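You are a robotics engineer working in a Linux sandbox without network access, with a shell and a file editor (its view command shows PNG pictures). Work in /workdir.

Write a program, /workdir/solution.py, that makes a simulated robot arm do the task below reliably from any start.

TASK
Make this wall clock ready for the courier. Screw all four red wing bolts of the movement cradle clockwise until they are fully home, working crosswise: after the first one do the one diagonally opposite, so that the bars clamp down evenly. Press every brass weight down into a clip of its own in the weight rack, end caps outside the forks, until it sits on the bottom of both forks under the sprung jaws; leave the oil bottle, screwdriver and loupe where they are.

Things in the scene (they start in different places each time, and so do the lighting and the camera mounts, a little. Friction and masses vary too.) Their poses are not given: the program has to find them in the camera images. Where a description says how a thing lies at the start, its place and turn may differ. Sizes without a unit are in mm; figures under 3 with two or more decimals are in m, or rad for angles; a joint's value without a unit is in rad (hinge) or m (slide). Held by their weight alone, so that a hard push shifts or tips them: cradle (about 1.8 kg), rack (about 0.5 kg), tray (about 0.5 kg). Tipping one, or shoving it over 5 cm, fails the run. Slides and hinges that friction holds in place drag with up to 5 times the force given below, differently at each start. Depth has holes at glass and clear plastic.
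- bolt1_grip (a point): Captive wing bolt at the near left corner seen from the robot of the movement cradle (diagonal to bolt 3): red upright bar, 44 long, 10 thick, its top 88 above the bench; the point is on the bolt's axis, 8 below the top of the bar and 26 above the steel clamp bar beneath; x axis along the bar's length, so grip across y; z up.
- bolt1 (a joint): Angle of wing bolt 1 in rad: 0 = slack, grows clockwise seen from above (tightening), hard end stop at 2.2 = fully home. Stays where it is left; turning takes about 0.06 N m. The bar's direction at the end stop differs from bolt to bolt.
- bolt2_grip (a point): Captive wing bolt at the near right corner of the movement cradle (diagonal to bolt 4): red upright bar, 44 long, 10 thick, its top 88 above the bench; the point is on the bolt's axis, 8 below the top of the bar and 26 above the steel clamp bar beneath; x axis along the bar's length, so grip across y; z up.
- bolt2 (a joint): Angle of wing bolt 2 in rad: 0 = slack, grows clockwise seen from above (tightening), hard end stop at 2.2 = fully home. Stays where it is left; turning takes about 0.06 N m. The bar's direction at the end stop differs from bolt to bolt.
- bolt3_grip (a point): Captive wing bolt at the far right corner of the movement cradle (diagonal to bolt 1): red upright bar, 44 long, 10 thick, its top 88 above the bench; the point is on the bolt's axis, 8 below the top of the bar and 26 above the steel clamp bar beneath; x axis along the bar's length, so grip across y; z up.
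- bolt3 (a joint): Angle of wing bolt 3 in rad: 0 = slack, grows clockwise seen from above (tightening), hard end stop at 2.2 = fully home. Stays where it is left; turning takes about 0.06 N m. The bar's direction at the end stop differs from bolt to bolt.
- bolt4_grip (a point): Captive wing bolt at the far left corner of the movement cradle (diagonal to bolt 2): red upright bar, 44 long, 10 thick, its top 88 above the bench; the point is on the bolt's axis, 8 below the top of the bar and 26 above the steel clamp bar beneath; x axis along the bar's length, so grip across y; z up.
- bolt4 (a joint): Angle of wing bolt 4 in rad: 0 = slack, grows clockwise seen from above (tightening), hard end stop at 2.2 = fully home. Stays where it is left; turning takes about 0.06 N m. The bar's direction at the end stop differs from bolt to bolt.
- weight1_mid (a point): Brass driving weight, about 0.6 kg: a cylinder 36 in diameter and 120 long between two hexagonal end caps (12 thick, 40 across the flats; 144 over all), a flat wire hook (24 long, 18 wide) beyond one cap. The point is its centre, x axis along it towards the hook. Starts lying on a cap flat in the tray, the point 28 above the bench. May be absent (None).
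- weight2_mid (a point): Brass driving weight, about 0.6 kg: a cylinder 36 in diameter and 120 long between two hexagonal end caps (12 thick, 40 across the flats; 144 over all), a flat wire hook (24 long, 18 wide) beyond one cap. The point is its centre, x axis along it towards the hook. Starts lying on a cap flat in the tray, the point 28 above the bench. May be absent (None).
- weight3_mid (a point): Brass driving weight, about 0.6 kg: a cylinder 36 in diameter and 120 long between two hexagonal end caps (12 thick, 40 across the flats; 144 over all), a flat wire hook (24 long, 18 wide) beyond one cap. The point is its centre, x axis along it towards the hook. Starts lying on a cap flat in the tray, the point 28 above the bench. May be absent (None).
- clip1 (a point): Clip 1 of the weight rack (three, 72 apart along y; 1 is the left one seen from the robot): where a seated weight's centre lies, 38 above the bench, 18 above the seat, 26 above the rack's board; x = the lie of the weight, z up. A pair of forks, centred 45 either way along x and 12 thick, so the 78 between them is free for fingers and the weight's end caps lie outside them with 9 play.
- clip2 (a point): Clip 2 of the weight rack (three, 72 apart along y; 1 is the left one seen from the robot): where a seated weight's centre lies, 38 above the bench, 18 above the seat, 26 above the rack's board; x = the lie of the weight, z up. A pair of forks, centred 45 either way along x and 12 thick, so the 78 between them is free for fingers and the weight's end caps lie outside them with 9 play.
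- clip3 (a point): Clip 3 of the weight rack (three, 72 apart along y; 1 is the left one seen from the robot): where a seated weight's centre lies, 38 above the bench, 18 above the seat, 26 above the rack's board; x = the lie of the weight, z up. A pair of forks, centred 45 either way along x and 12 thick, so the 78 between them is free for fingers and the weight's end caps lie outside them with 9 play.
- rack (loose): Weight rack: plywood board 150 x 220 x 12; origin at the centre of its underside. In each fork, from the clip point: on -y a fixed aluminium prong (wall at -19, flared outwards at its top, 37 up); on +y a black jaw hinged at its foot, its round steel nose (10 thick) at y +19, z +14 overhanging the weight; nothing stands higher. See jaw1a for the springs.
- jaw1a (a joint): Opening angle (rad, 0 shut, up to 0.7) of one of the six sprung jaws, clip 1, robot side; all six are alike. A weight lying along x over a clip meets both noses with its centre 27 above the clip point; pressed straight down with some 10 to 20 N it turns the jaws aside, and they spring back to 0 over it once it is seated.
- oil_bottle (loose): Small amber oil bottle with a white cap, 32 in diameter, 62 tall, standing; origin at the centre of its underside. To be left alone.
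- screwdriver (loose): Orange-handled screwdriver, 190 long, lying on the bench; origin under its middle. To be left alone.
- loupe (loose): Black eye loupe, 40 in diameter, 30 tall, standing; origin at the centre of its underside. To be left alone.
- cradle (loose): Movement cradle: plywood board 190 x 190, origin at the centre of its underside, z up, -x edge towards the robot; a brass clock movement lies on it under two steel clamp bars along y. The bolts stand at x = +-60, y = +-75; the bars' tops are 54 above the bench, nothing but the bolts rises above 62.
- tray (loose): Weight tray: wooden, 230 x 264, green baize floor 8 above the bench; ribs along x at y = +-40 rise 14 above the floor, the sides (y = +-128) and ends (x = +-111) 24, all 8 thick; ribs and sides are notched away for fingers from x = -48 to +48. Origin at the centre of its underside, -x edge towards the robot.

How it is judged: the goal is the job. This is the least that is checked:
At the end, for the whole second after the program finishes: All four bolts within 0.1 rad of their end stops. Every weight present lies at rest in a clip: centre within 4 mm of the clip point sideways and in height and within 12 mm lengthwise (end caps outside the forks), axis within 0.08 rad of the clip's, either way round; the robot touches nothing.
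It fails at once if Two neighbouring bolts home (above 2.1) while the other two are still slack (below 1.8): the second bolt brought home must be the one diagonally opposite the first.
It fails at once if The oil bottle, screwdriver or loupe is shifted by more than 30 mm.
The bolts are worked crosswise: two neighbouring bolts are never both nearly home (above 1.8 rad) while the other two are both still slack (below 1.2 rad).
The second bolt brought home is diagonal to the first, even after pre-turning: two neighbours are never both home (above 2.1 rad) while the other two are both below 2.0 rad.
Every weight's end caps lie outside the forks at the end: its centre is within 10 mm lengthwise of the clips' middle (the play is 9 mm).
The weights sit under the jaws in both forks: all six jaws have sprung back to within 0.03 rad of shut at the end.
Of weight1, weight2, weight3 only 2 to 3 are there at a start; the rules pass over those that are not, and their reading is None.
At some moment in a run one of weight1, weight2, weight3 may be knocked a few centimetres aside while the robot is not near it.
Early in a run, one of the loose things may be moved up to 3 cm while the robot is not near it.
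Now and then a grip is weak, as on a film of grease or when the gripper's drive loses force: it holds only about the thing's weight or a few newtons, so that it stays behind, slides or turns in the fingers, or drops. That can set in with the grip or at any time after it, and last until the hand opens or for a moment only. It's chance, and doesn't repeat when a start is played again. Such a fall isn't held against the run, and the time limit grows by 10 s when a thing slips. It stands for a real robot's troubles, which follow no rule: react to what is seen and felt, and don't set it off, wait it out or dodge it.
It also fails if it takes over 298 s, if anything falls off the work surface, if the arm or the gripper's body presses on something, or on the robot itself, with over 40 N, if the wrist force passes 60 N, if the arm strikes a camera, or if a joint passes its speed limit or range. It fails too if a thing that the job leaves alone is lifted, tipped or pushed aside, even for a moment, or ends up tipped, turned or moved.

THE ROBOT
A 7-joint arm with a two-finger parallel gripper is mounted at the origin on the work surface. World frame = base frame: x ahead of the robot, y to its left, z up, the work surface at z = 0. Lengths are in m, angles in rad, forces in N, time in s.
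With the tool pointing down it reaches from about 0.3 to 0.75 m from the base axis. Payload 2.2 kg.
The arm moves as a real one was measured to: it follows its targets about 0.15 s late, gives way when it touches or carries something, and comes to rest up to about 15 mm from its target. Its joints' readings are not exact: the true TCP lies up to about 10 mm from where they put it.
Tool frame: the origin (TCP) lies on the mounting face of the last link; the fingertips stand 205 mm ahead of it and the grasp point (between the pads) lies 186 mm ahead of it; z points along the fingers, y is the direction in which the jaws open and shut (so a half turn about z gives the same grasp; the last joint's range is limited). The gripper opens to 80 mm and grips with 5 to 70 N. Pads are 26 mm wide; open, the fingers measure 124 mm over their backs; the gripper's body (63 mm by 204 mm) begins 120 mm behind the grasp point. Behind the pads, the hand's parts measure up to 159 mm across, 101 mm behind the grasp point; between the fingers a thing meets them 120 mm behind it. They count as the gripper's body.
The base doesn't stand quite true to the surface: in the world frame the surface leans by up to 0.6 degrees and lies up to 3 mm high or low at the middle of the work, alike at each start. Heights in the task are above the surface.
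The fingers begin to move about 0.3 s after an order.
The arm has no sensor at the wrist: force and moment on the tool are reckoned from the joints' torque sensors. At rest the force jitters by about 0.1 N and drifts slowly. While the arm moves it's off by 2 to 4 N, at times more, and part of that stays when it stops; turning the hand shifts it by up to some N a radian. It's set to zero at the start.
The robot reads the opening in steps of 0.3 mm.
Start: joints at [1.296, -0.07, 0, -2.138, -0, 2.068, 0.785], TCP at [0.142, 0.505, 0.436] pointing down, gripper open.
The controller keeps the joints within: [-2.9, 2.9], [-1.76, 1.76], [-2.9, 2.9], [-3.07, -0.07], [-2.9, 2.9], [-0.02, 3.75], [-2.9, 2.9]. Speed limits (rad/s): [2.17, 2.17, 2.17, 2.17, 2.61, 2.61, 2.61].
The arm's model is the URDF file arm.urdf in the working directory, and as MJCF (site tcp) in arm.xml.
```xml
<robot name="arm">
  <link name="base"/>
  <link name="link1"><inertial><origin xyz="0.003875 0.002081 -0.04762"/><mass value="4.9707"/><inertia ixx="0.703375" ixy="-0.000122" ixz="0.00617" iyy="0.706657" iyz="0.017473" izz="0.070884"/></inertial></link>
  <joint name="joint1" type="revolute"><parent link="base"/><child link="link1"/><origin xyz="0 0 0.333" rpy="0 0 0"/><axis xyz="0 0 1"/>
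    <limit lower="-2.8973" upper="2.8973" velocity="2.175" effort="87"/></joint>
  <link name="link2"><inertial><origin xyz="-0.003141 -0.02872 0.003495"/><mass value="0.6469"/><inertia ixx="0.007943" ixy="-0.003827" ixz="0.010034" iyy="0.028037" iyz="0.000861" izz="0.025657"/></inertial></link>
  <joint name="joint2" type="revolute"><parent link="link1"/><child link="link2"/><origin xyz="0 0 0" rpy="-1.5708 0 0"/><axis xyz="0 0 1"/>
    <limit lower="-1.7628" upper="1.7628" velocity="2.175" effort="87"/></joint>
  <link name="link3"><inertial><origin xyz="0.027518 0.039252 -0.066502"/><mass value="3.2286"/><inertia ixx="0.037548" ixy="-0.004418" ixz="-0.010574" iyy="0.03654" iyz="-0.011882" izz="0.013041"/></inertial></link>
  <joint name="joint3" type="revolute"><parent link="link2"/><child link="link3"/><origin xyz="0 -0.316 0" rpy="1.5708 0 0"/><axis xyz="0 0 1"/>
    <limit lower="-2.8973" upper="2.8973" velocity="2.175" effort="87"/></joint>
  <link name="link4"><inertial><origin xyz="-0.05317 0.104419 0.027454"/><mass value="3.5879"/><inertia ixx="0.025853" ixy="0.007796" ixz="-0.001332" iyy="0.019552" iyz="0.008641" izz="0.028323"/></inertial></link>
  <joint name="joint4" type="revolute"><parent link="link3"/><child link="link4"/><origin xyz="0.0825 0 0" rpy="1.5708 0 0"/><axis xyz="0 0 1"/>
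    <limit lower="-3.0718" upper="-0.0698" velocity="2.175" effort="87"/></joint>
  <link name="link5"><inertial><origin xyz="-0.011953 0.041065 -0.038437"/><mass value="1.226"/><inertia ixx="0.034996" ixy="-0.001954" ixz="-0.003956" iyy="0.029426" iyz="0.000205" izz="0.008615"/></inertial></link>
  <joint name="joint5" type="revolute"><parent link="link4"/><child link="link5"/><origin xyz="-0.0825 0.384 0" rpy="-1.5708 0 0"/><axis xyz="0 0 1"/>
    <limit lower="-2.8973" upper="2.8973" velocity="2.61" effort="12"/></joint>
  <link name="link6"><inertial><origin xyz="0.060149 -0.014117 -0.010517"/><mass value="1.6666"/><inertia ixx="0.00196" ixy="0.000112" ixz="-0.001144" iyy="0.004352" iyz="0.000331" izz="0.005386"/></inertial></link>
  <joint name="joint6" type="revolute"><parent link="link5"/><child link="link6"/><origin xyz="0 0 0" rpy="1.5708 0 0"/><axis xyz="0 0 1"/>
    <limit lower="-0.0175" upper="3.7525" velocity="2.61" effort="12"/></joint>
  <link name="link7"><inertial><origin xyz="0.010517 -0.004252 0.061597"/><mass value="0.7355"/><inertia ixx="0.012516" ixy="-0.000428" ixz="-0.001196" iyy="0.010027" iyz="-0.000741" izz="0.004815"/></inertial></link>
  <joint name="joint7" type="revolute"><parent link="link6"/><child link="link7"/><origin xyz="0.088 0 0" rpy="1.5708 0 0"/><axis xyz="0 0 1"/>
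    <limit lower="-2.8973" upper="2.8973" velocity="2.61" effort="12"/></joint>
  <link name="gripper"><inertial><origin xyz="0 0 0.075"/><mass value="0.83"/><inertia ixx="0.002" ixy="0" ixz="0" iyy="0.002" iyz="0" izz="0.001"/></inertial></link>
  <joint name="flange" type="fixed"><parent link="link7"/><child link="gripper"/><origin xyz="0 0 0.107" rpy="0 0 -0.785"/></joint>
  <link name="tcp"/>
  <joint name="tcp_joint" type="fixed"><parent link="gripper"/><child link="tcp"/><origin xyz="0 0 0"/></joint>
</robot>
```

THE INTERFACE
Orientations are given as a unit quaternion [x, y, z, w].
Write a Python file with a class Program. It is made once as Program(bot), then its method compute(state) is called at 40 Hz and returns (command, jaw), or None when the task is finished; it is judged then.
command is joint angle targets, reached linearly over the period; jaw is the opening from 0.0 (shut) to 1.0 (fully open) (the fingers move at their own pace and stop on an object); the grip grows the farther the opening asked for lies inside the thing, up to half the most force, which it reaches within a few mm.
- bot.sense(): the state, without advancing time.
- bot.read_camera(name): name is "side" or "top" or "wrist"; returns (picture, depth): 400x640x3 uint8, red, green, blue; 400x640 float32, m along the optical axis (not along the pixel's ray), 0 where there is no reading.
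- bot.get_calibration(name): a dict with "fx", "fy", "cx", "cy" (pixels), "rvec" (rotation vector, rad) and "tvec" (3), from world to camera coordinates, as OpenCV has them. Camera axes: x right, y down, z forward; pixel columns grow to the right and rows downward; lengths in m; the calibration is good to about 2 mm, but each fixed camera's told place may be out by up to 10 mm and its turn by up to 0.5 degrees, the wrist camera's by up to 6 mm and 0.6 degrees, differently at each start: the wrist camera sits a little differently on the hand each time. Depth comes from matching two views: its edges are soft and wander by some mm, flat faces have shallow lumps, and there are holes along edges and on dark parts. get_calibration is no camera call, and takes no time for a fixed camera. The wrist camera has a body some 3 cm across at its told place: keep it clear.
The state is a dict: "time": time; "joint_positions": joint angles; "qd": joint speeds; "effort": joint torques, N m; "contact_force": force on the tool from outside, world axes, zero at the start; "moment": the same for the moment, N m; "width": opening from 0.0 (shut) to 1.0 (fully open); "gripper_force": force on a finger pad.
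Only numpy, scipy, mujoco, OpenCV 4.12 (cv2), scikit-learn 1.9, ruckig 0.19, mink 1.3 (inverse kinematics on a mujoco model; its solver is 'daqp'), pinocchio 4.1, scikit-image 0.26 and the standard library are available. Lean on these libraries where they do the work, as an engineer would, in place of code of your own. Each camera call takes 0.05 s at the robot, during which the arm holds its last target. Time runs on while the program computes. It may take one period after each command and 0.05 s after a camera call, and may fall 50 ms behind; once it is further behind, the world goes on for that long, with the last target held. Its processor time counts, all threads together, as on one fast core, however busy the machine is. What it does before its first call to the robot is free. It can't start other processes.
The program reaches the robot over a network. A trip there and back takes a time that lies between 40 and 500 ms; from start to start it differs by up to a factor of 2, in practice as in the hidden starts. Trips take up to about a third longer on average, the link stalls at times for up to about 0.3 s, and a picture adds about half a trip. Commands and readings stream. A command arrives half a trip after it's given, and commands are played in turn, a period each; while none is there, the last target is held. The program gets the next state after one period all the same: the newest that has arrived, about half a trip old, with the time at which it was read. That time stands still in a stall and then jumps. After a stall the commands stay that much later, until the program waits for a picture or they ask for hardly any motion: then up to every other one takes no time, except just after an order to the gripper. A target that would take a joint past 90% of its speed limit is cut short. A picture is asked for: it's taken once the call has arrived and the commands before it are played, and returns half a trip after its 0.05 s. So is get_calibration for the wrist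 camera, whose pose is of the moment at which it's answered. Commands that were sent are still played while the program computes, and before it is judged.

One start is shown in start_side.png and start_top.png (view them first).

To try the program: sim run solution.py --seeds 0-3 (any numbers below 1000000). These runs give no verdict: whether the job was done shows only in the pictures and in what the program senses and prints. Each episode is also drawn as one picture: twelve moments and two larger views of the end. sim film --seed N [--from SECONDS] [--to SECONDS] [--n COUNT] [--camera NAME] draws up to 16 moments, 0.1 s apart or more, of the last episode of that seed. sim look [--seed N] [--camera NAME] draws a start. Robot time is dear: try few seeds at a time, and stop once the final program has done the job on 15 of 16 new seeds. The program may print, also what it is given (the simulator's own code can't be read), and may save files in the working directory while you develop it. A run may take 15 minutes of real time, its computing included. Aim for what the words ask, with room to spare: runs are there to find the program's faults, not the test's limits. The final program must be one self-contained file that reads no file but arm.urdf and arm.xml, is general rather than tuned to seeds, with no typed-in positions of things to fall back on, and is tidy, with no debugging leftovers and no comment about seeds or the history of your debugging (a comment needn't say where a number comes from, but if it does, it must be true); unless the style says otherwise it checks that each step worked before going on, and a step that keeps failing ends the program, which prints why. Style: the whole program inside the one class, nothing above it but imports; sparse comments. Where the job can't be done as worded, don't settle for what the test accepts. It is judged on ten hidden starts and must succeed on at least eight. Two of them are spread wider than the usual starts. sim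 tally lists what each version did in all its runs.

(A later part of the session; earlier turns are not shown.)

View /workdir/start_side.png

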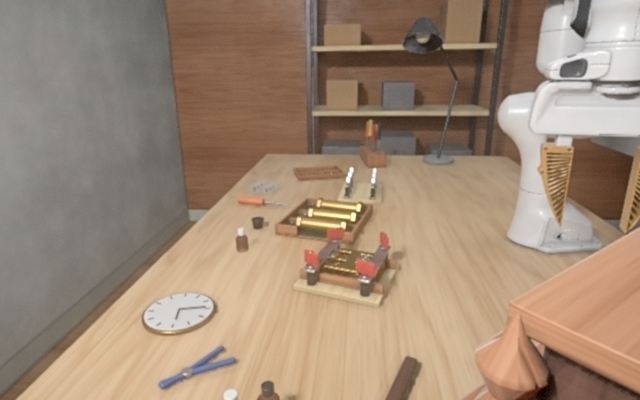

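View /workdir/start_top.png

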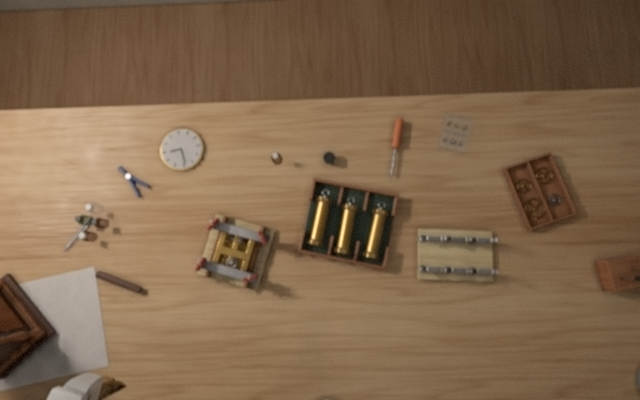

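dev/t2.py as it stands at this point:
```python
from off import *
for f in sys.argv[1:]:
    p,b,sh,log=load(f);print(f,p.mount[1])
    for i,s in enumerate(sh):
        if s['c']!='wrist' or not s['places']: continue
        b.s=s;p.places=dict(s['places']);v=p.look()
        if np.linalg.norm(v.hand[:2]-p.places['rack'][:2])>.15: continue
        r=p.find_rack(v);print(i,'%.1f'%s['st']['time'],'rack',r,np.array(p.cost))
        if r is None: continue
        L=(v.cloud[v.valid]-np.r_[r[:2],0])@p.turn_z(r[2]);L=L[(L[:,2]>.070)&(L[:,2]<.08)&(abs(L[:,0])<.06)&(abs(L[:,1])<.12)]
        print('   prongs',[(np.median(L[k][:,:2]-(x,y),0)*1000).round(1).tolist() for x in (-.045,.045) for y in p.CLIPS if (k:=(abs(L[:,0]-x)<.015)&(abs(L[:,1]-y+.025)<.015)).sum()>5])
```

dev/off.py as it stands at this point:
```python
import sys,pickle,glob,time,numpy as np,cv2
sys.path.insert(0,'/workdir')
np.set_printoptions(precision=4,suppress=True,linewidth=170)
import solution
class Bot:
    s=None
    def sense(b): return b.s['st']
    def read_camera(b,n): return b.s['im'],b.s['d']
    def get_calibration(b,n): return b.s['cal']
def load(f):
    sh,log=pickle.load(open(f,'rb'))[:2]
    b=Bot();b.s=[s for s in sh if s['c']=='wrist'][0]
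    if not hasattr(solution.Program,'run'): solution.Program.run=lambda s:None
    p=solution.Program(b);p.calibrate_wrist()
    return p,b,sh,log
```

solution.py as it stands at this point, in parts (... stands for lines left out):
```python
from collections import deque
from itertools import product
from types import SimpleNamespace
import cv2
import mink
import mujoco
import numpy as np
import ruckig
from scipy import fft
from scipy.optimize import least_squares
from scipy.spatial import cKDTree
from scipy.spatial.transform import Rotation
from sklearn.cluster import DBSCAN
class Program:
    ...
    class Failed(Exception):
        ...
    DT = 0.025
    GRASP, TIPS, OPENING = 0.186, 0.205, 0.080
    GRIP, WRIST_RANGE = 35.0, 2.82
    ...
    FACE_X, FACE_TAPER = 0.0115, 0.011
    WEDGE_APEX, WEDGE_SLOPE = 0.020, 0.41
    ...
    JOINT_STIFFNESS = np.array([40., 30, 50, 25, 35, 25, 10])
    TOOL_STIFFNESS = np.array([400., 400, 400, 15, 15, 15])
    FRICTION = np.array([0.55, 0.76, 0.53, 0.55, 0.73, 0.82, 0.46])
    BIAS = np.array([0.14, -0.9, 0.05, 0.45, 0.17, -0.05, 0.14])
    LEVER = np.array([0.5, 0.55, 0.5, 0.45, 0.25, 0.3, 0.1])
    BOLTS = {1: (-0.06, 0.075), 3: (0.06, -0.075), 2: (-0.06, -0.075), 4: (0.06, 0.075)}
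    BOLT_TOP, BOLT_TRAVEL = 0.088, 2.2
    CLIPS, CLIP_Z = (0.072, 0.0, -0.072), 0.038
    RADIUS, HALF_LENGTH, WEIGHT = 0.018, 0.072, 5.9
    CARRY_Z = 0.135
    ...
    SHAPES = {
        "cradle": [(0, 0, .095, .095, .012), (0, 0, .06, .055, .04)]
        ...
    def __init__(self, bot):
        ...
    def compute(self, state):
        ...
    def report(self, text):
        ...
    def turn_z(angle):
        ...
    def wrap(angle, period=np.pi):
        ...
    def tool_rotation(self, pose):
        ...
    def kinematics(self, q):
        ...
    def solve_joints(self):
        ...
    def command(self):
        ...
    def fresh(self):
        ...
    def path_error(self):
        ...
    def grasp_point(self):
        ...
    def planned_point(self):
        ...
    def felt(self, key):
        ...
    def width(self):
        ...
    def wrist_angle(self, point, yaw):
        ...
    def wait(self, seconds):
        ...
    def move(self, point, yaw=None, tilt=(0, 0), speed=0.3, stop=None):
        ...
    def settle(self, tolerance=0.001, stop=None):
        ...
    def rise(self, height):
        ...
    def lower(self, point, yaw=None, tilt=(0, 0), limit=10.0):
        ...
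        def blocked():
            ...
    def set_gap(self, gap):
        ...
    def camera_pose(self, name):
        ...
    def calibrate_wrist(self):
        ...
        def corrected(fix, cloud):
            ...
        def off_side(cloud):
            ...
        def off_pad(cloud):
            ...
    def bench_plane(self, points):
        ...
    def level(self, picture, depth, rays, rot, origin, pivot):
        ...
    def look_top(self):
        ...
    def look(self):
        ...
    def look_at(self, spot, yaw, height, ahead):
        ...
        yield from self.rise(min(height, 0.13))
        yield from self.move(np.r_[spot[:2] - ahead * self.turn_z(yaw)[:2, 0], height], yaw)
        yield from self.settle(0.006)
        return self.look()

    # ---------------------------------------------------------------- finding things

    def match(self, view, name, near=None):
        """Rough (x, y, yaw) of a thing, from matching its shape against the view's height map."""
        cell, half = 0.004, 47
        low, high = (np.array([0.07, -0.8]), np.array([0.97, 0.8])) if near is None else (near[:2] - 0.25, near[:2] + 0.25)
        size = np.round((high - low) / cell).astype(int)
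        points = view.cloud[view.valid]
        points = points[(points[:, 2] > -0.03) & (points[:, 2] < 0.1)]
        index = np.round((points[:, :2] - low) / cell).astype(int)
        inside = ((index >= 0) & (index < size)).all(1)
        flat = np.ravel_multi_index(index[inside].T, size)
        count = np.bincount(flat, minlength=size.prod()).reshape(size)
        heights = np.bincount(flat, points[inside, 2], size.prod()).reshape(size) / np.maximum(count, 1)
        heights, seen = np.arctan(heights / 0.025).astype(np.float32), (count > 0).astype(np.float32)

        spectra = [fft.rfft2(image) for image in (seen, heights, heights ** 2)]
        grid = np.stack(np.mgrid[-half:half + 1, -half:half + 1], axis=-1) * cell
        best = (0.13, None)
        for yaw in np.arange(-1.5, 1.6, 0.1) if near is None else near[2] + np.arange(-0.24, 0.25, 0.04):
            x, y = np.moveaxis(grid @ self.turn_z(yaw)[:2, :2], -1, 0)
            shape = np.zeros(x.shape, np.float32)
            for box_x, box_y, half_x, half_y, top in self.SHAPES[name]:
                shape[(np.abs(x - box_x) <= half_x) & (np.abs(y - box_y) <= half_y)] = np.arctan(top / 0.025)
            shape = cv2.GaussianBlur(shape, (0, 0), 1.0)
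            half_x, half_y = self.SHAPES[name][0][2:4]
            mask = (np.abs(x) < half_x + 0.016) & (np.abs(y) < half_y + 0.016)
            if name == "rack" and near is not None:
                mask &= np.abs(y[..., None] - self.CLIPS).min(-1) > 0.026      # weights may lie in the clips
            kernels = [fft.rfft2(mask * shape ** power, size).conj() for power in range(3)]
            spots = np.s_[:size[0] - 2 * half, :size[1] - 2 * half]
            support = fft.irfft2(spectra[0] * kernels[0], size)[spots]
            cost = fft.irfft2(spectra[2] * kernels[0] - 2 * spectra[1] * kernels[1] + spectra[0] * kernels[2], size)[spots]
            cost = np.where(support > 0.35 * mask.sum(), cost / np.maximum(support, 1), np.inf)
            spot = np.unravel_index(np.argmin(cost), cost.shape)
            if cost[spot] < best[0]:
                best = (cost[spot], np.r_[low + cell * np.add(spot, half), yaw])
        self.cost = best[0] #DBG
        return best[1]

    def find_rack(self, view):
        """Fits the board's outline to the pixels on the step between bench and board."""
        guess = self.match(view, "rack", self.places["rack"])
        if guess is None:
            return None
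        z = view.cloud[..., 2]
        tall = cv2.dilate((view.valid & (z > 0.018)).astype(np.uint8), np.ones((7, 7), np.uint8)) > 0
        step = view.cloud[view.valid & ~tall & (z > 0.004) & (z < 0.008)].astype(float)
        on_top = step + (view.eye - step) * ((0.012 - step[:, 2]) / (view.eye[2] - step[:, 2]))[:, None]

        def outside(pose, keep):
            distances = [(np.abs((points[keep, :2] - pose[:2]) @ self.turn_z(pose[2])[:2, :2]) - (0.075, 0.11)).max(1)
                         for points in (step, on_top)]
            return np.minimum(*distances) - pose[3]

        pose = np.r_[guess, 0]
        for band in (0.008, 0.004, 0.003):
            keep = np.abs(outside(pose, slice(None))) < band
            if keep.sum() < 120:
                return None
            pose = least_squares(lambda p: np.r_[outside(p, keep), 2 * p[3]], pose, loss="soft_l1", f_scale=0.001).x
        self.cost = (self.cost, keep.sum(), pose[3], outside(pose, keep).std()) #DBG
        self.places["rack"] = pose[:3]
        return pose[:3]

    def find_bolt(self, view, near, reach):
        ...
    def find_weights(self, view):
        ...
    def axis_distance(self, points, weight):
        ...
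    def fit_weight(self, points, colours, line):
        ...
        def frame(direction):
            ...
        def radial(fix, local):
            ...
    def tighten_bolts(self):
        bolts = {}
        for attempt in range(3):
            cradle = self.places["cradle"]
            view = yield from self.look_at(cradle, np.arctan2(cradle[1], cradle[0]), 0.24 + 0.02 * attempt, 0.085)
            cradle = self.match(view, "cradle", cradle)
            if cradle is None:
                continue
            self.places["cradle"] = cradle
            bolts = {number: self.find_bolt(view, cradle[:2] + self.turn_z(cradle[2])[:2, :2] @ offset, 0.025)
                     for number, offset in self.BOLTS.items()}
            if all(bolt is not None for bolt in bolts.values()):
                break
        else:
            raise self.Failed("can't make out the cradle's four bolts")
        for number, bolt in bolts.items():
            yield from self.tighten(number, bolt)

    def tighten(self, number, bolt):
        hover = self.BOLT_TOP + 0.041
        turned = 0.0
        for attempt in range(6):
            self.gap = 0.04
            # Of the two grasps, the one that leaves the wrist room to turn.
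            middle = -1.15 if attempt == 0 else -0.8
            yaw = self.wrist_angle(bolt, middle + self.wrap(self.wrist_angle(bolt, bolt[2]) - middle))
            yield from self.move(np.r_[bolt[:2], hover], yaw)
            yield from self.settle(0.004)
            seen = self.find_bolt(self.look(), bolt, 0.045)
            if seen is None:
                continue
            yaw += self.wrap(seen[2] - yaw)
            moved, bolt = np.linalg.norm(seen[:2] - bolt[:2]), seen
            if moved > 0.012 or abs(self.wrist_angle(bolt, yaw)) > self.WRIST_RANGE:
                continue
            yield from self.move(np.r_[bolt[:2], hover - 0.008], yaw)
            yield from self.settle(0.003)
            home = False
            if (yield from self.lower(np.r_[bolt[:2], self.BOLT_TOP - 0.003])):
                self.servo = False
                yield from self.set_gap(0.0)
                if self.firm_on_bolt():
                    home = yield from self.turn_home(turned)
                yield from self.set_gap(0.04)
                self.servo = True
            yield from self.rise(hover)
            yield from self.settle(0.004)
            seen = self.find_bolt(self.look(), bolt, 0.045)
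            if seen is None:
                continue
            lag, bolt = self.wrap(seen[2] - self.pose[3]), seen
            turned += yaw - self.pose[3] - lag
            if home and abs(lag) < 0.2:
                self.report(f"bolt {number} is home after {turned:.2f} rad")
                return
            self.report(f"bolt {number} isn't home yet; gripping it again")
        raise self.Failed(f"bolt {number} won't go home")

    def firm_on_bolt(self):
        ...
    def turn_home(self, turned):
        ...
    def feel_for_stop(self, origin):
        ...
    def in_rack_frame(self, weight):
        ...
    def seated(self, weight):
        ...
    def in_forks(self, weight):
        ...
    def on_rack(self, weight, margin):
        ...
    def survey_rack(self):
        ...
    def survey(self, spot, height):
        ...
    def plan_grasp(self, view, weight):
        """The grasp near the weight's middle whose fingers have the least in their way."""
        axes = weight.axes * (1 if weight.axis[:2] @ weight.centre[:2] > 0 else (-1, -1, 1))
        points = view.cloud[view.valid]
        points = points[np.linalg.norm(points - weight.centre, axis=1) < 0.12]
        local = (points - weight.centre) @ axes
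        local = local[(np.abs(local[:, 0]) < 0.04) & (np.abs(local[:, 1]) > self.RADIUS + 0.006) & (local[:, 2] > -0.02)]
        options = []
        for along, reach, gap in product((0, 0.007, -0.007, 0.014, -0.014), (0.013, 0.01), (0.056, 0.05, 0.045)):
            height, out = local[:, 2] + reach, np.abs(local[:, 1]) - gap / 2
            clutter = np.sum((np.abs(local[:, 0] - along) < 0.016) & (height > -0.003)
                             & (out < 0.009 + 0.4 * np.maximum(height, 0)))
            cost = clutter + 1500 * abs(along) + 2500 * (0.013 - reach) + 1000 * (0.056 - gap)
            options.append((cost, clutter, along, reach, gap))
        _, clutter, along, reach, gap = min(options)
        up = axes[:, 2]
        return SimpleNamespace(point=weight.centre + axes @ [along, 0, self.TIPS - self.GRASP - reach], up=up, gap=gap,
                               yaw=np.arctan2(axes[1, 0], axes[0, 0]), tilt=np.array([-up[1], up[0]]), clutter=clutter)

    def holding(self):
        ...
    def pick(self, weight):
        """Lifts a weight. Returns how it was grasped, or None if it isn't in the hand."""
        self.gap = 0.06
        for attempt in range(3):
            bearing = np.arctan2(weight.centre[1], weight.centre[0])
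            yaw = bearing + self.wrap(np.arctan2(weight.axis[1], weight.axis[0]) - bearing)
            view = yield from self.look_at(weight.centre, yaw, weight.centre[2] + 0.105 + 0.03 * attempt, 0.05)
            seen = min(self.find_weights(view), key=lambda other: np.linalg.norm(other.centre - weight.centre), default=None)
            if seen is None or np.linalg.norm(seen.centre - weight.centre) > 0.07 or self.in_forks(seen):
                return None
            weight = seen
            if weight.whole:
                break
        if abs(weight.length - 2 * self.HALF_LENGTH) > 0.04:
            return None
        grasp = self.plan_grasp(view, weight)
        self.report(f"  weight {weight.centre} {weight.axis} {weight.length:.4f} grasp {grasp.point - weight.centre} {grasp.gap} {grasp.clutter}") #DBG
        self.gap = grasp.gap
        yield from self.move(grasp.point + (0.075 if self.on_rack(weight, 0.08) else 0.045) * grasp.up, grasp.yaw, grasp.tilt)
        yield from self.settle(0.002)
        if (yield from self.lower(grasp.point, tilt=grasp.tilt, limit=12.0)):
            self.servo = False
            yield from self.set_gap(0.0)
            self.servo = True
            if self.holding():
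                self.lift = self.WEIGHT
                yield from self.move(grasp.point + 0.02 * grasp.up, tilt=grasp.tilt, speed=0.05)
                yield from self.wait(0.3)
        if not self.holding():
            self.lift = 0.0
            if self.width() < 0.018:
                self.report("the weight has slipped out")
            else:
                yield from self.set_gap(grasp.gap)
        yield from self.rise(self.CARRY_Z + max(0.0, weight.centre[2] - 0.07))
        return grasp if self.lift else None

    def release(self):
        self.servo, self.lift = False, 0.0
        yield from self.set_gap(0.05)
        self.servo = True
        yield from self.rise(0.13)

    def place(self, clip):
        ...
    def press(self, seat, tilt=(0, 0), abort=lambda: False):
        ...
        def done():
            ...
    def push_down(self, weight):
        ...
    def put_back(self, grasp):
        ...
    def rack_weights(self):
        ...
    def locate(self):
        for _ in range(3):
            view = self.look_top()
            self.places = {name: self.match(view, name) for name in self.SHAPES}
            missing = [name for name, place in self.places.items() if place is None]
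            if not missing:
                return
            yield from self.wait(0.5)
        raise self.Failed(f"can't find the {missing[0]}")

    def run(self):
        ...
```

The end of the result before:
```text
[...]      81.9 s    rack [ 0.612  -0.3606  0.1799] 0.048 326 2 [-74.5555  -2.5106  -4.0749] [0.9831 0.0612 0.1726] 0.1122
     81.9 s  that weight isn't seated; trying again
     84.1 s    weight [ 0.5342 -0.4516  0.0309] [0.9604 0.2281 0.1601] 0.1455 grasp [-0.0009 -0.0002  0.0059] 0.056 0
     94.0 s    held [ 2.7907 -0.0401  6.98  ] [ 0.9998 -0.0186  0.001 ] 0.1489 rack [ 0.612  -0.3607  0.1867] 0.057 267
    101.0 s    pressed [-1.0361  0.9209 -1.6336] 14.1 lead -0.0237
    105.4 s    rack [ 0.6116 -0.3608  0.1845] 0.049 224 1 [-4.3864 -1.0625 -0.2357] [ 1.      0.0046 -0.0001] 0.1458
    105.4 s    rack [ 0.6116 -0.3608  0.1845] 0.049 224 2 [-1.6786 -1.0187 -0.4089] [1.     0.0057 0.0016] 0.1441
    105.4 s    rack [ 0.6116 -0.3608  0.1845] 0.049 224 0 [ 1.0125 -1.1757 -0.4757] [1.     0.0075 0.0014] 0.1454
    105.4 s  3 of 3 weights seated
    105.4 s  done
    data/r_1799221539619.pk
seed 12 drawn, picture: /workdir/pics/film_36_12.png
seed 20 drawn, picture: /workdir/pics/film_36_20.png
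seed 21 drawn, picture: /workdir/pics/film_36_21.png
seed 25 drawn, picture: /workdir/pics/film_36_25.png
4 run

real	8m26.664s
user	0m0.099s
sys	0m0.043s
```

```bash
cd /workdir; python dev/t2.py data/r_1799221305667.pk; python - <<'E'
import sys;sys.path.insert(0,'dev')
from off import *
sh,log=pickle.load(open('data/r_1799221305667.pk','rb'))
print([(s['c'],round(s['st']['time'],1),s['places'].get('rack')) for s in sh])
ims=[s['im'][...,::-1] for s in sh];cv2.imwrite('pics/a.png',np.vstack([np.hstack([ims[i],ims[j]]) for i,j in ((1,2),(5,6),(-3,-1))]))
E
```

View /workdir/pics/a.png

```text
data/r_1799221305667.pk [ 0.078   0.0097 -0.1666]
2 3.5 rack [0.474  0.2651 0.1307] [  0.0511 356.       0.0005   0.0007]
   prongs []
5 18.8 rack [0.4742 0.2641 0.1348] [  0.0677 298.       0.0003   0.0006]
   prongs [[-3.6, -22.9]]
6 24.9 rack [0.4713 0.2898 0.1393] [  0.0449 490.       0.0006   0.0009]
   prongs [[0.4, -28.1], [0.6, -26.6], [0.0, -26.7], [0.3, -27.4], [-0.5, -26.3], [0.2, -26.9]]
9 42.4 rack None 0.13
10 44.1 rack None 0.13
11 45.5 rack None 0.13
[('wrist', 0.1, None), ('top', 0.4, None), ('wrist', 3.5, array([0.462, 0.312, 0.1  ])), ('wrist', 7.0, array([0.474 , 0.2651, 0.1307])), ('wrist', 8.9, array([0.474 , 0.2651, 0.1307])), ('wrist', 18.8, array([0.474 , 0.2651, 0.1307])), ('wrist', 24.9, array([0.4742, 0.2641, 0.1348])), ('wrist', 28.0, array([0.4713, 0.2898, 0.1393])), ('wrist', 30.0, array([0.4713, 0.2898, 0.1393])), ('wrist', 42.4, array([0.4713, 0.2898, 0.1393])), ('wrist', 44.1, array([0.4713, 0.2898, 0.1393])), ('wrist', 45.5, array([0.4713, 0.2898, 0.1393]))]
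```

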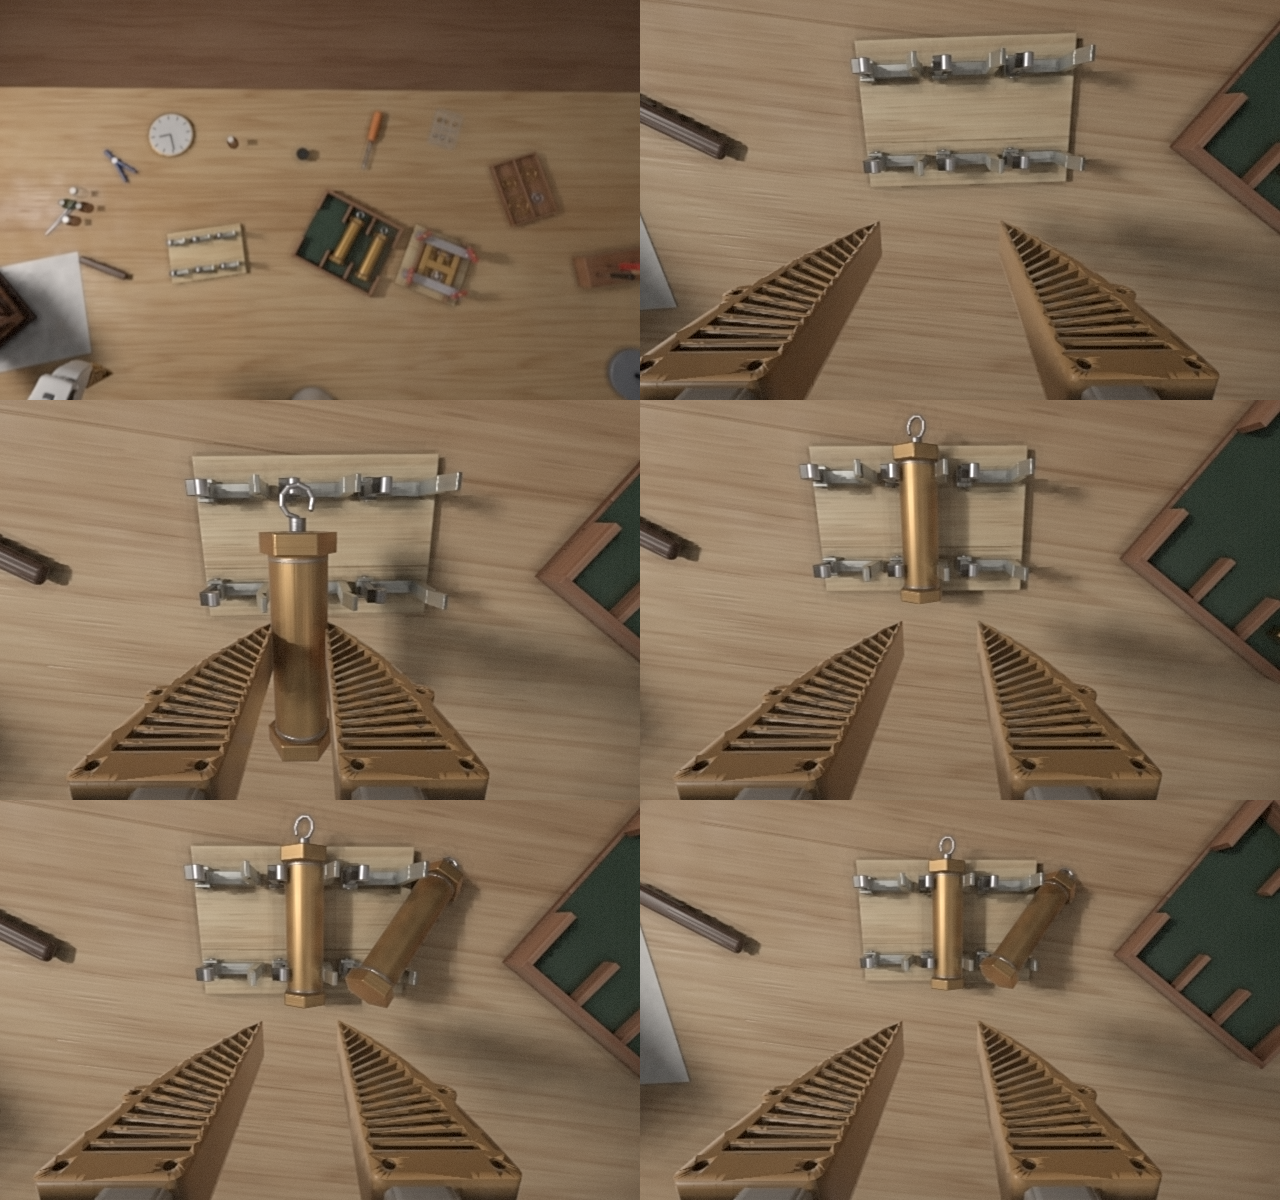

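```bash
cd /workdir; python - <<'E'
s=open('solution.py').read()
def R(a,b):
    global s
    assert s.count(a)==1,(a,s.count(a)); s=s.replace(a,b)
R("def match(self, view, name, near=None):","def match(self, view, boxes, near=None, ceiling=0.1):")
R("(points[:, 2] < 0.1)]","(points[:, 2] < ceiling)]")
R("top in self.SHAPES[name]:","top in boxes:")
R("self.SHAPES[name][0][2:4]","boxes[0][2:4]")
R("""            if name == "rack" and near is not None:
                mask &= np.abs(y[..., None] - self.CLIPS).min(-1) > 0.026      # weights may lie in the clips
""","")
R("support > 0.35 * mask.sum()","support > 0.25 * mask.sum()")
R('self.match(view, "rack", self.places["rack"])','self.match(view, self.SHAPES["rack"][:1], self.places["rack"], ceiling=0.015)')
R('self.match(view, "cradle", cradle)','self.match(view, self.SHAPES["cradle"], cradle)')
R("{name: self.match(view, name) for name in self.SHAPES}","{name: self.match(view, boxes) for name, boxes in self.SHAPES.items()}")
R("""        self.cost = (self.cost, keep.sum(), pose[3], outside(pose, keep).std()) #DBG
""","""        edge = np.abs((step[keep, :2] - pose[:2]) @ self.turn_z(pose[2])[:2, :2]) - (0.075, 0.11)
        self.cost = (self.cost, keep.sum(), *np.bincount(edge.argmax(1), minlength=2)) #DBG
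        if np.bincount(edge.argmax(1), minlength=2).min() < 30:
            return None
""")
R("tilt=np.array([-up[1], up[0]]), clutter","tilt=-np.arcsin(axes[2, 0]) * axes[:2, 1],\n                               clutter")
R("""        yield from self.rise(self.CARRY_Z + max(0.0, weight.centre[2] - 0.07))
""","""        yield from self.rise(self.CARRY_Z + max(0.0, weight.centre[2] - 0.07) + 0.06 * abs(weight.axis[2]))
        yield from self.move(self.planned_point())
""")
R("""        self.servo, self.lift = False, 0.0
        yield from self.set_gap(0.05)
        self.servo = True
""","""        self.servo = False
        yield from self.set_gap(0.05)
        self.servo, self.lift = True, 0.0
""")
open('solution.py','w').write(s)
E
sed -i 's/print(.   prongs.,\(.*\))$/pr=np.array(\1);print("      prongs",len(pr),np.median(pr,0) if len(pr) else "")/' dev/t2.py
python dev/t2.py data/r_* > /tmp/o.txt; paste -s -d' ' /tmp/o.txt | sed 's/ \+prongs/ P/g; s/ \([0-9]\+ [0-9.]\+ rack\)/\n\1/g; s/data/\ndata/g' | sed 's/  */ /g'
python dev/plot.py data/r_1799221620234.pk 11 16 pics/a.png;  python dev/plot.py data/r_1799221611020.pk 36.5 41.5 pics/b.png;python -c "
import cv2,numpy as np
cv2.imwrite('pics/a.png',np.vstack([cv2.imread(f'pics/{n}.png')[510:1190] for n in 'ab']))"
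```

View /workdir/pics/a.png

```text

data/r_1799219185878.pk [ 0.0809 0.0144 -0.1676]
15 83.2 rack [ 0.4509 0.38 -0.0402] [ 0.0042 571. 393. 178. ] P 6 [ -0.1 -26.6]
18 97.1 rack [ 0.4505 0.3805 -0.0354] [ 0.0042 494. 318. 176. ] P 5 [ 0.1 -26. ]
19 107.4 rack [ 0.4509 0.3809 -0.0373] [ 0.0063 462. 281. 181. ] P 6 [ -0.1 -26.95]
22 121.3 rack [ 0.4514 0.3806 -0.037 ] [ 0.0077 391. 219. 172. ] P 6 [ 0.6 -27.2]
23 131.0 rack [ 0.4519 0.3807 -0.0411] [ 0.0105 343. 173. 170. ] P 6 [ -0.45 -26.4 ]
24 133.1 rack [ 0.4508 0.3807 -0.036 ] [ 0.0096 315. 157. 158. ] P 6 [ -0.05 -26.8 ]
25 134.3 rack [ 0.4517 0.3802 -0.0364] [ 0.0092 279. 130. 149. ] P 6 [ -0.8 -27.15] 
data/r_1799219978036.pk [ 0.0767 0.0104 -0.1723]
11 68.0 rack [ 0.6415 -0.3113 -0.1083] [ 0.0049 540. 361. 179. ] P 6 [ -0.15 -26.85]
14 83.5 rack [ 0.6418 -0.3114 -0.1054] [ 0.0051 547. 361. 186. ] P 5 [ 0.7 -26.1]
15 94.7 rack [ 0.6419 -0.3116 -0.106 ] [ 0.0075 430. 266. 164. ] P 6 [ 0.25 -26.9 ]
18 110.1 rack [ 0.6417 -0.3112 -0.1072] [ 0.0081 411. 255. 156. ] P 6 [ 0.3 -26.65]
19 122.0 rack [ 0.6421 -0.3109 -0.103 ] [ 0.0106 345. 176. 169. ] P 6 [ 0.15 -26.75] 
data/r_1799220104720.pk [ 0.0743 0.0084 -0.1702]
11 77.5 rack [ 0.5335 0.3964 -0.1456] [ 0.0048 574. 383. 191. ] P 6 [ 0. -26.45]
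14 91.4 rack [ 0.533 0.3966 -0.1449] [ 0.0052 569. 374. 195. ] P 5 [ 0.3 -26.1]
15 103.9 rack [ 0.5338 0.3965 -0.1449] [ 0.007 433. 272. 161. ] P 6 [ -0.45 -27. ]
18 118.0 rack [ 0.5331 0.3968 -0.1469] [ 0.0087 430. 245. 185. ] P 6 [ 0.3 -26.45]
19 129.1 rack [ 0.5346 0.3968 -0.1441] [ 0.009 334. 176. 158. ] P 6 [ 0.15 -26.45]
22 144.4 rack [ 0.533 0.3967 -0.1476] [ 0.0133 311. 175. 136. ] P 6 [ 0.8 -27.05]
23 156.0 rack [ 0.5332 0.3962 -0.1442] [ 0.0144 253. 83. 170. ] P 6 [ -0.15 -26.5 ] 
data/r_1799220138746.pk [ 0.0828 0.0099 -0.1672]
14 88.5 rack [ 0.5343 -0.4143 -0.1436] [ 0.0037 525. 374. 151. ] P 6 [ 0.25 -26.65]
17 103.8 rack [ 0.5351 -0.414 -0.1436] [ 0.004 530. 334. 196. ] P 5 [ 0.4 -26.5]
18 115.3 rack [ 0.535 -0.4153 -0.1483] [ 0.0054 444. 283. 161. ] P 6 [ 0.25 -26.7 ]
21 131.1 rack [ 0.5348 -0.4142 -0.1419] [ 0.0066 406. 229. 177. ] P 6 [ 0.25 -26.45]
22 143.4 rack [ 0.5346 -0.415 -0.1444] [ 0.0092 348. 181. 167. ] P 6 [ 0.3 -26.55]
25 159.7 rack [ 0.5345 -0.4141 -0.1362] [ 0.0097 246. 155. 91. ] P 5 [ 0.3 -27.8]
26 172.0 rack [ 0.5341 -0.4148 -0.14 ] [ 0.0139 246. 73. 173. ] P 6 [ 0.35 -26.75] 
data/r_1799220169187.pk [ 0.0781 0.0094 -0.1664]
11 76.0 rack [ 0.563 0.3529 -0.1082] [ 0.0049 569. 398. 171. ] P 6 [ 0.1 -26.85]
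14 90.5 rack [ 0.5629 0.3529 -0.1112] [ 0.0059 518. 346. 172. ] P 5 [ 0.6 -25.9]
15 102.7 rack [ 0.5634 0.3528 -0.112 ] [ 0.0072 427. 272. 155. ] P 6 [ 0.2 -26.1]
20 129.5 rack [ 0.5629 0.3534 -0.1091] [ 0.0095 413. 229. 184. ] P 6 [ 0.55 -26.9 ]
21 141.1 rack [ 0.5656 0.3531 -0.1126] [ 0.0103 342. 177. 165. ] P 6 [ -0.3 -26.7]
24 156.8 rack [ 0.5631 0.3536 -0.1119] [ 0.0122 313. 167. 146. ] P 6 [ 0. -27.3]
25 168.8 rack [ 0.5633 0.3529 -0.1119] [ 0.0162 237. 64. 173. ] P 6 [ 0.65 -26.45] 
data/r_1799220868576.pk [ 0.0767 0.0104 -0.1723]
11 73.3 rack [ 0.641 -0.3125 -0.1108] [ 0.0049 526. 348. 178. ] P 6 [ 0.35 -26.7 ]
14 88.3 rack [ 0.6418 -0.3111 -0.1041] [ 0.0045 537. 352. 185. ] P 5 [ 0.1 -26.1]
15 99.0 rack [ 0.642 -0.3117 -0.1069] [ 0.0074 465. 286. 179. ] P 6 [ -0.1 -26.8]
18 113.7 rack [ 0.6417 -0.3107 -0.1063] [ 0.0085 417. 257. 160. ] P 6 [ 0.65 -26.95]
19 125.0 rack [ 0.6422 -0.3113 -0.1056] [ 0.0095 328. 150. 178. ] P 6 [ 0.1 -27.3] 
data/r_1799220938425.pk [ 0.0817 0.0092 -0.1619]
11 77.5 rack [0.5364 0.2813 0.0152] [ 0.0035 601. 410. 191. ] P 6 [ 0.35 -26.4 ]
14 91.8 rack [0.5365 0.2817 0.0159] [ 0.004 570. 353. 217. ] P 5 [ 0.3 -26.2]
15 103.5 rack [0.5364 0.2813 0.0149] [ 0.0059 425. 268. 157. ] P 6 [ 0.6 -26.5]
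20 130.0 rack [0.5366 0.281 0.0198] [ 0.0062 417. 234. 183. ] P 6 [ -0.1 -26.25]
21 140.8 rack [0.5372 0.2807 0.014 ] [ 0.0078 349. 183. 166. ] P 6 [ 0.7 -26.15] 
data/r_1799221020073.pk [ 0.0797 0.0079 -0.1649]
11 75.0 rack [ 0.4607 0.3208 -0.1584] [ 0.0036 549. 375. 174. ] P 6 [ 0.6 -26.75]
14 89.2 rack [ 0.4601 0.3213 -0.1566] [ 0.0045 545. 344. 201. ] P 5 [ -0.2 -26.5]
15 100.3 rack [ 0.4617 0.3211 -0.1568] [ 0.0058 459. 289. 170. ] P 6 [ -0.25 -26.35]
18 115.1 rack [ 0.4602 0.3209 -0.1585] [ 0.0079 397. 221. 176. ] P 6 [ 0.15 -26.25]
19 125.6 rack [ 0.4616 0.3208 -0.1587] [ 0.0078 333. 170. 163. ] P 6 [ -0.05 -26.35]
22 140.3 rack [ 0.4604 0.3208 -0.1597] [ 0.0126 261. 157. 104. ] P 6 [ 0.3 -26.3]
23 151.5 rack [ 0.4603 0.3205 -0.1567] [ 0.0119 239. 77. 162. ] P 6 [ 0.15 -26.45] 
data/r_1799221047460.pk [ 0.082 0.0071 -0.1676]
12 73.6 rack [ 0.4995 -0.3966 0.0598] [ 0.0048 530. 365. 165. ] P 6 [ 0.05 -26.5 ]
15 88.6 rack [ 0.5001 -0.3961 0.0609] [ 0.0053 509. 319. 190. ] P 5 [ 0.2 -26.4]
16 99.3 rack [ 0.4996 -0.3964 0.0589] [ 0.0071 447. 282. 165. ] P 6 [ -0.05 -26.9 ]
21 124.9 rack [ 0.4997 -0.3962 0.0645] [ 0.0075 403. 220. 183. ] P 6 [ 0.55 -26.5 ]
22 136.7 rack [ 0.4999 -0.3966 0.0615] [ 0.0101 327. 160. 167. ] P 6 [ -0.1 -26.8] 
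data/r_1799221305667.pk [ 0.078 0.0097 -0.1666]
2 3.5 rack [0.4705 0.2922 0.1302] [ 0.0048 572. 391. 181. ] P 6 [ 0.45 -26.5 ]
5 18.8 rack [0.4702 0.2928 0.136 ] [ 0.0056 542. 344. 198. ] P 6 [ 0.3 -26.8]
6 24.9 rack [0.4713 0.2898 0.1393] [ 0.0059 490. 298. 192. ] P 6 [ 0.25 -26.8 ]
9 42.4 rack [0.471 0.2911 0.139 ] [ 0.008 361. 259. 102. ] P 6 [ 0.55 -26.9 ]
10 44.1 rack [0.4713 0.2896 0.1345] [ 0.0076 292. 207. 85. ] P 6 [ 1.6 -27.15]
11 45.5 rack [0.4718 0.2885 0.138 ] [ 0.0072 277. 196. 81. ] P 6 [ 0.35 -25.95] 
data/r_1799221539619.pk [ 0.0814 0.0135 -0.1654]
2 5.3 rack [ 0.6101 -0.3455 0.0766] [ 0.0036 578. 383. 195. ] P 6 [ 0.5 -26.95]
5 20.2 rack [ 0.6115 -0.3582 0.173 ] [ 0.0032 569. 397. 172. ] P 6 [ -0.1 -26.5]
8 34.7 rack [ 0.6116 -0.3575 0.1706] [ 0.0036 529. 329. 200. ] P 5 [ 0.4 -26. ]
9 41.2 rack [ 0.6118 -0.3579 0.1652] [ 0.0067 429. 274. 155. ] P 6 [ -0.15 -26.9 ]
12 56.4 rack [ 0.6119 -0.3577 0.1628] [ 0.0066 392. 226. 166. ] P 6 [ 0.4 -26.7]
13 64.9 rack [ 0.6118 -0.3572 0.1679] [ 0.0075 374. 191. 183. ] P 6 [ -0.3 -27.1]
16 82.0 rack [ 0.612 -0.3606 0.1799] [ 0.0094 326. 147. 179. ] P 6 [ -0.05 -26.65]
17 84.3 rack [ 0.6112 -0.3606 0.1895] [ 0.0055 190. 59. 131. ] P 3 [ -0.1 -27.3]
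18 94.1 rack [ 0.612 -0.3607 0.1867] [ 0.0085 267. 182. 85. ] P 5 [ 0.4 -27. ]
19 105.6 rack [ 0.6117 -0.3608 0.1845] [ 0.0125 224. 70. 154. ] P 6 [ 0.35 -26.5 ] 
data/r_1799221611020.pk [ 0.0767 0.011 -0.1645]
2 5.8 rack [ 0.4256 -0.3379 -0.1264] [ 0.0037 597. 408. 189. ] P 6 [ 0.35 -26.7 ]
5 21.2 rack [ 0.4269 -0.3368 -0.1241] [ 0.0031 581. 375. 206. ] P 5 [ 0.3 -25.9]
6 28.8 rack [ 0.4266 -0.3375 -0.126 ] [ 0.0051 445. 271. 174. ] P 6 [ 0.35 -27. ]
11 56.1 rack [ 0.4265 -0.338 -0.1179] [ 0.0059 355. 267. 88. ] P 6 [ 0. -25.55]
12 58.2 rack [ 0.4272 -0.3368 -0.1191] [ 0.0043 422. 273. 149. ] P 6 [ 0. -25.9]
13 69.9 rack [ 0.426 -0.338 -0.1172] [ 0.0054 420. 254. 166. ] P 6 [ 0.35 -26.7 ]
14 71.9 rack [ 0.4258 -0.3378 -0.1218] [ 0.0041 278. 93. 185. ] P 3 [ -0.6 -27. ]
15 81.3 rack [ 0.4267 -0.3378 -0.1125] [ 0.0054 444. 247. 197. ] P 6 [ 0.45 -26.55]
16 86.8 rack [ 0.4271 -0.3397 -0.1055] [ 0.0064 370. 195. 175. ] P 6 [ 0.15 -26.9 ]
19 103.1 rack [ 0.4267 -0.3383 -0.1123] [ 0.0082 291. 201. 90. ] P 5 [ 0.1 -27.3]
20 113.6 rack [ 0.4265 -0.3391 -0.1061] [ 0.0105 261. 88. 173. ] P 6 [ -0.25 -26.45] 
data/r_1799221620234.pk [ 0.0764 0.0098 -0.1632]
2 3.3 rack [ 0.4491 0.4024 -0.1251] [ 0.0038 564. 394. 170. ] P 6 [ -0.1 -26. ]
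7 31.0 rack [ 0.4493 0.4029 -0.1273] [ 0.0036 605. 417. 188. ] P 6 [ 0.1 -26.75]
10 47.2 rack [ 0.4491 0.4032 -0.1259] [ 0.0041 536. 350. 186. ] P 5 [ 0.2 -25.8]
11 53.5 rack [ 0.4496 0.4008 -0.1156] [ 0.0048 442. 252. 190. ] P 6 [ 0.05 -26.75]
13 59.1 rack None [ 0.006 207. 207. 0. ]
14 67.8 rack [ 0.4492 0.4007 -0.1165] [ 0.0063 436. 259. 177. ] P 6 [ -0.05 -26.25]
15 75.9 rack [ 0.4501 0.4007 -0.1222] [ 0.0081 352. 175. 177. ] P 6 [ 0.05 -26.9 ]
18 93.1 rack [ 0.4489 0.3986 -0.1064] [ 0.0095 300. 147. 153. ] P 6 [ 0. -26.6]
19 95.3 rack [ 0.4487 0.3987 -0.1042] [ 0.0102 251. 159. 92. ] P 6 [ 0.15 -27.95]
20 104.9 rack [ 0.4491 0.3987 -0.1038] [ 0.0092 264. 144. 120. ] P 5 [ -0.5 -27.8]
21 115.5 rack [ 0.4487 0.399 -0.1089] [ 0.0121 250. 70. 180. ] P 6 [ -0.45 -26.65]
```

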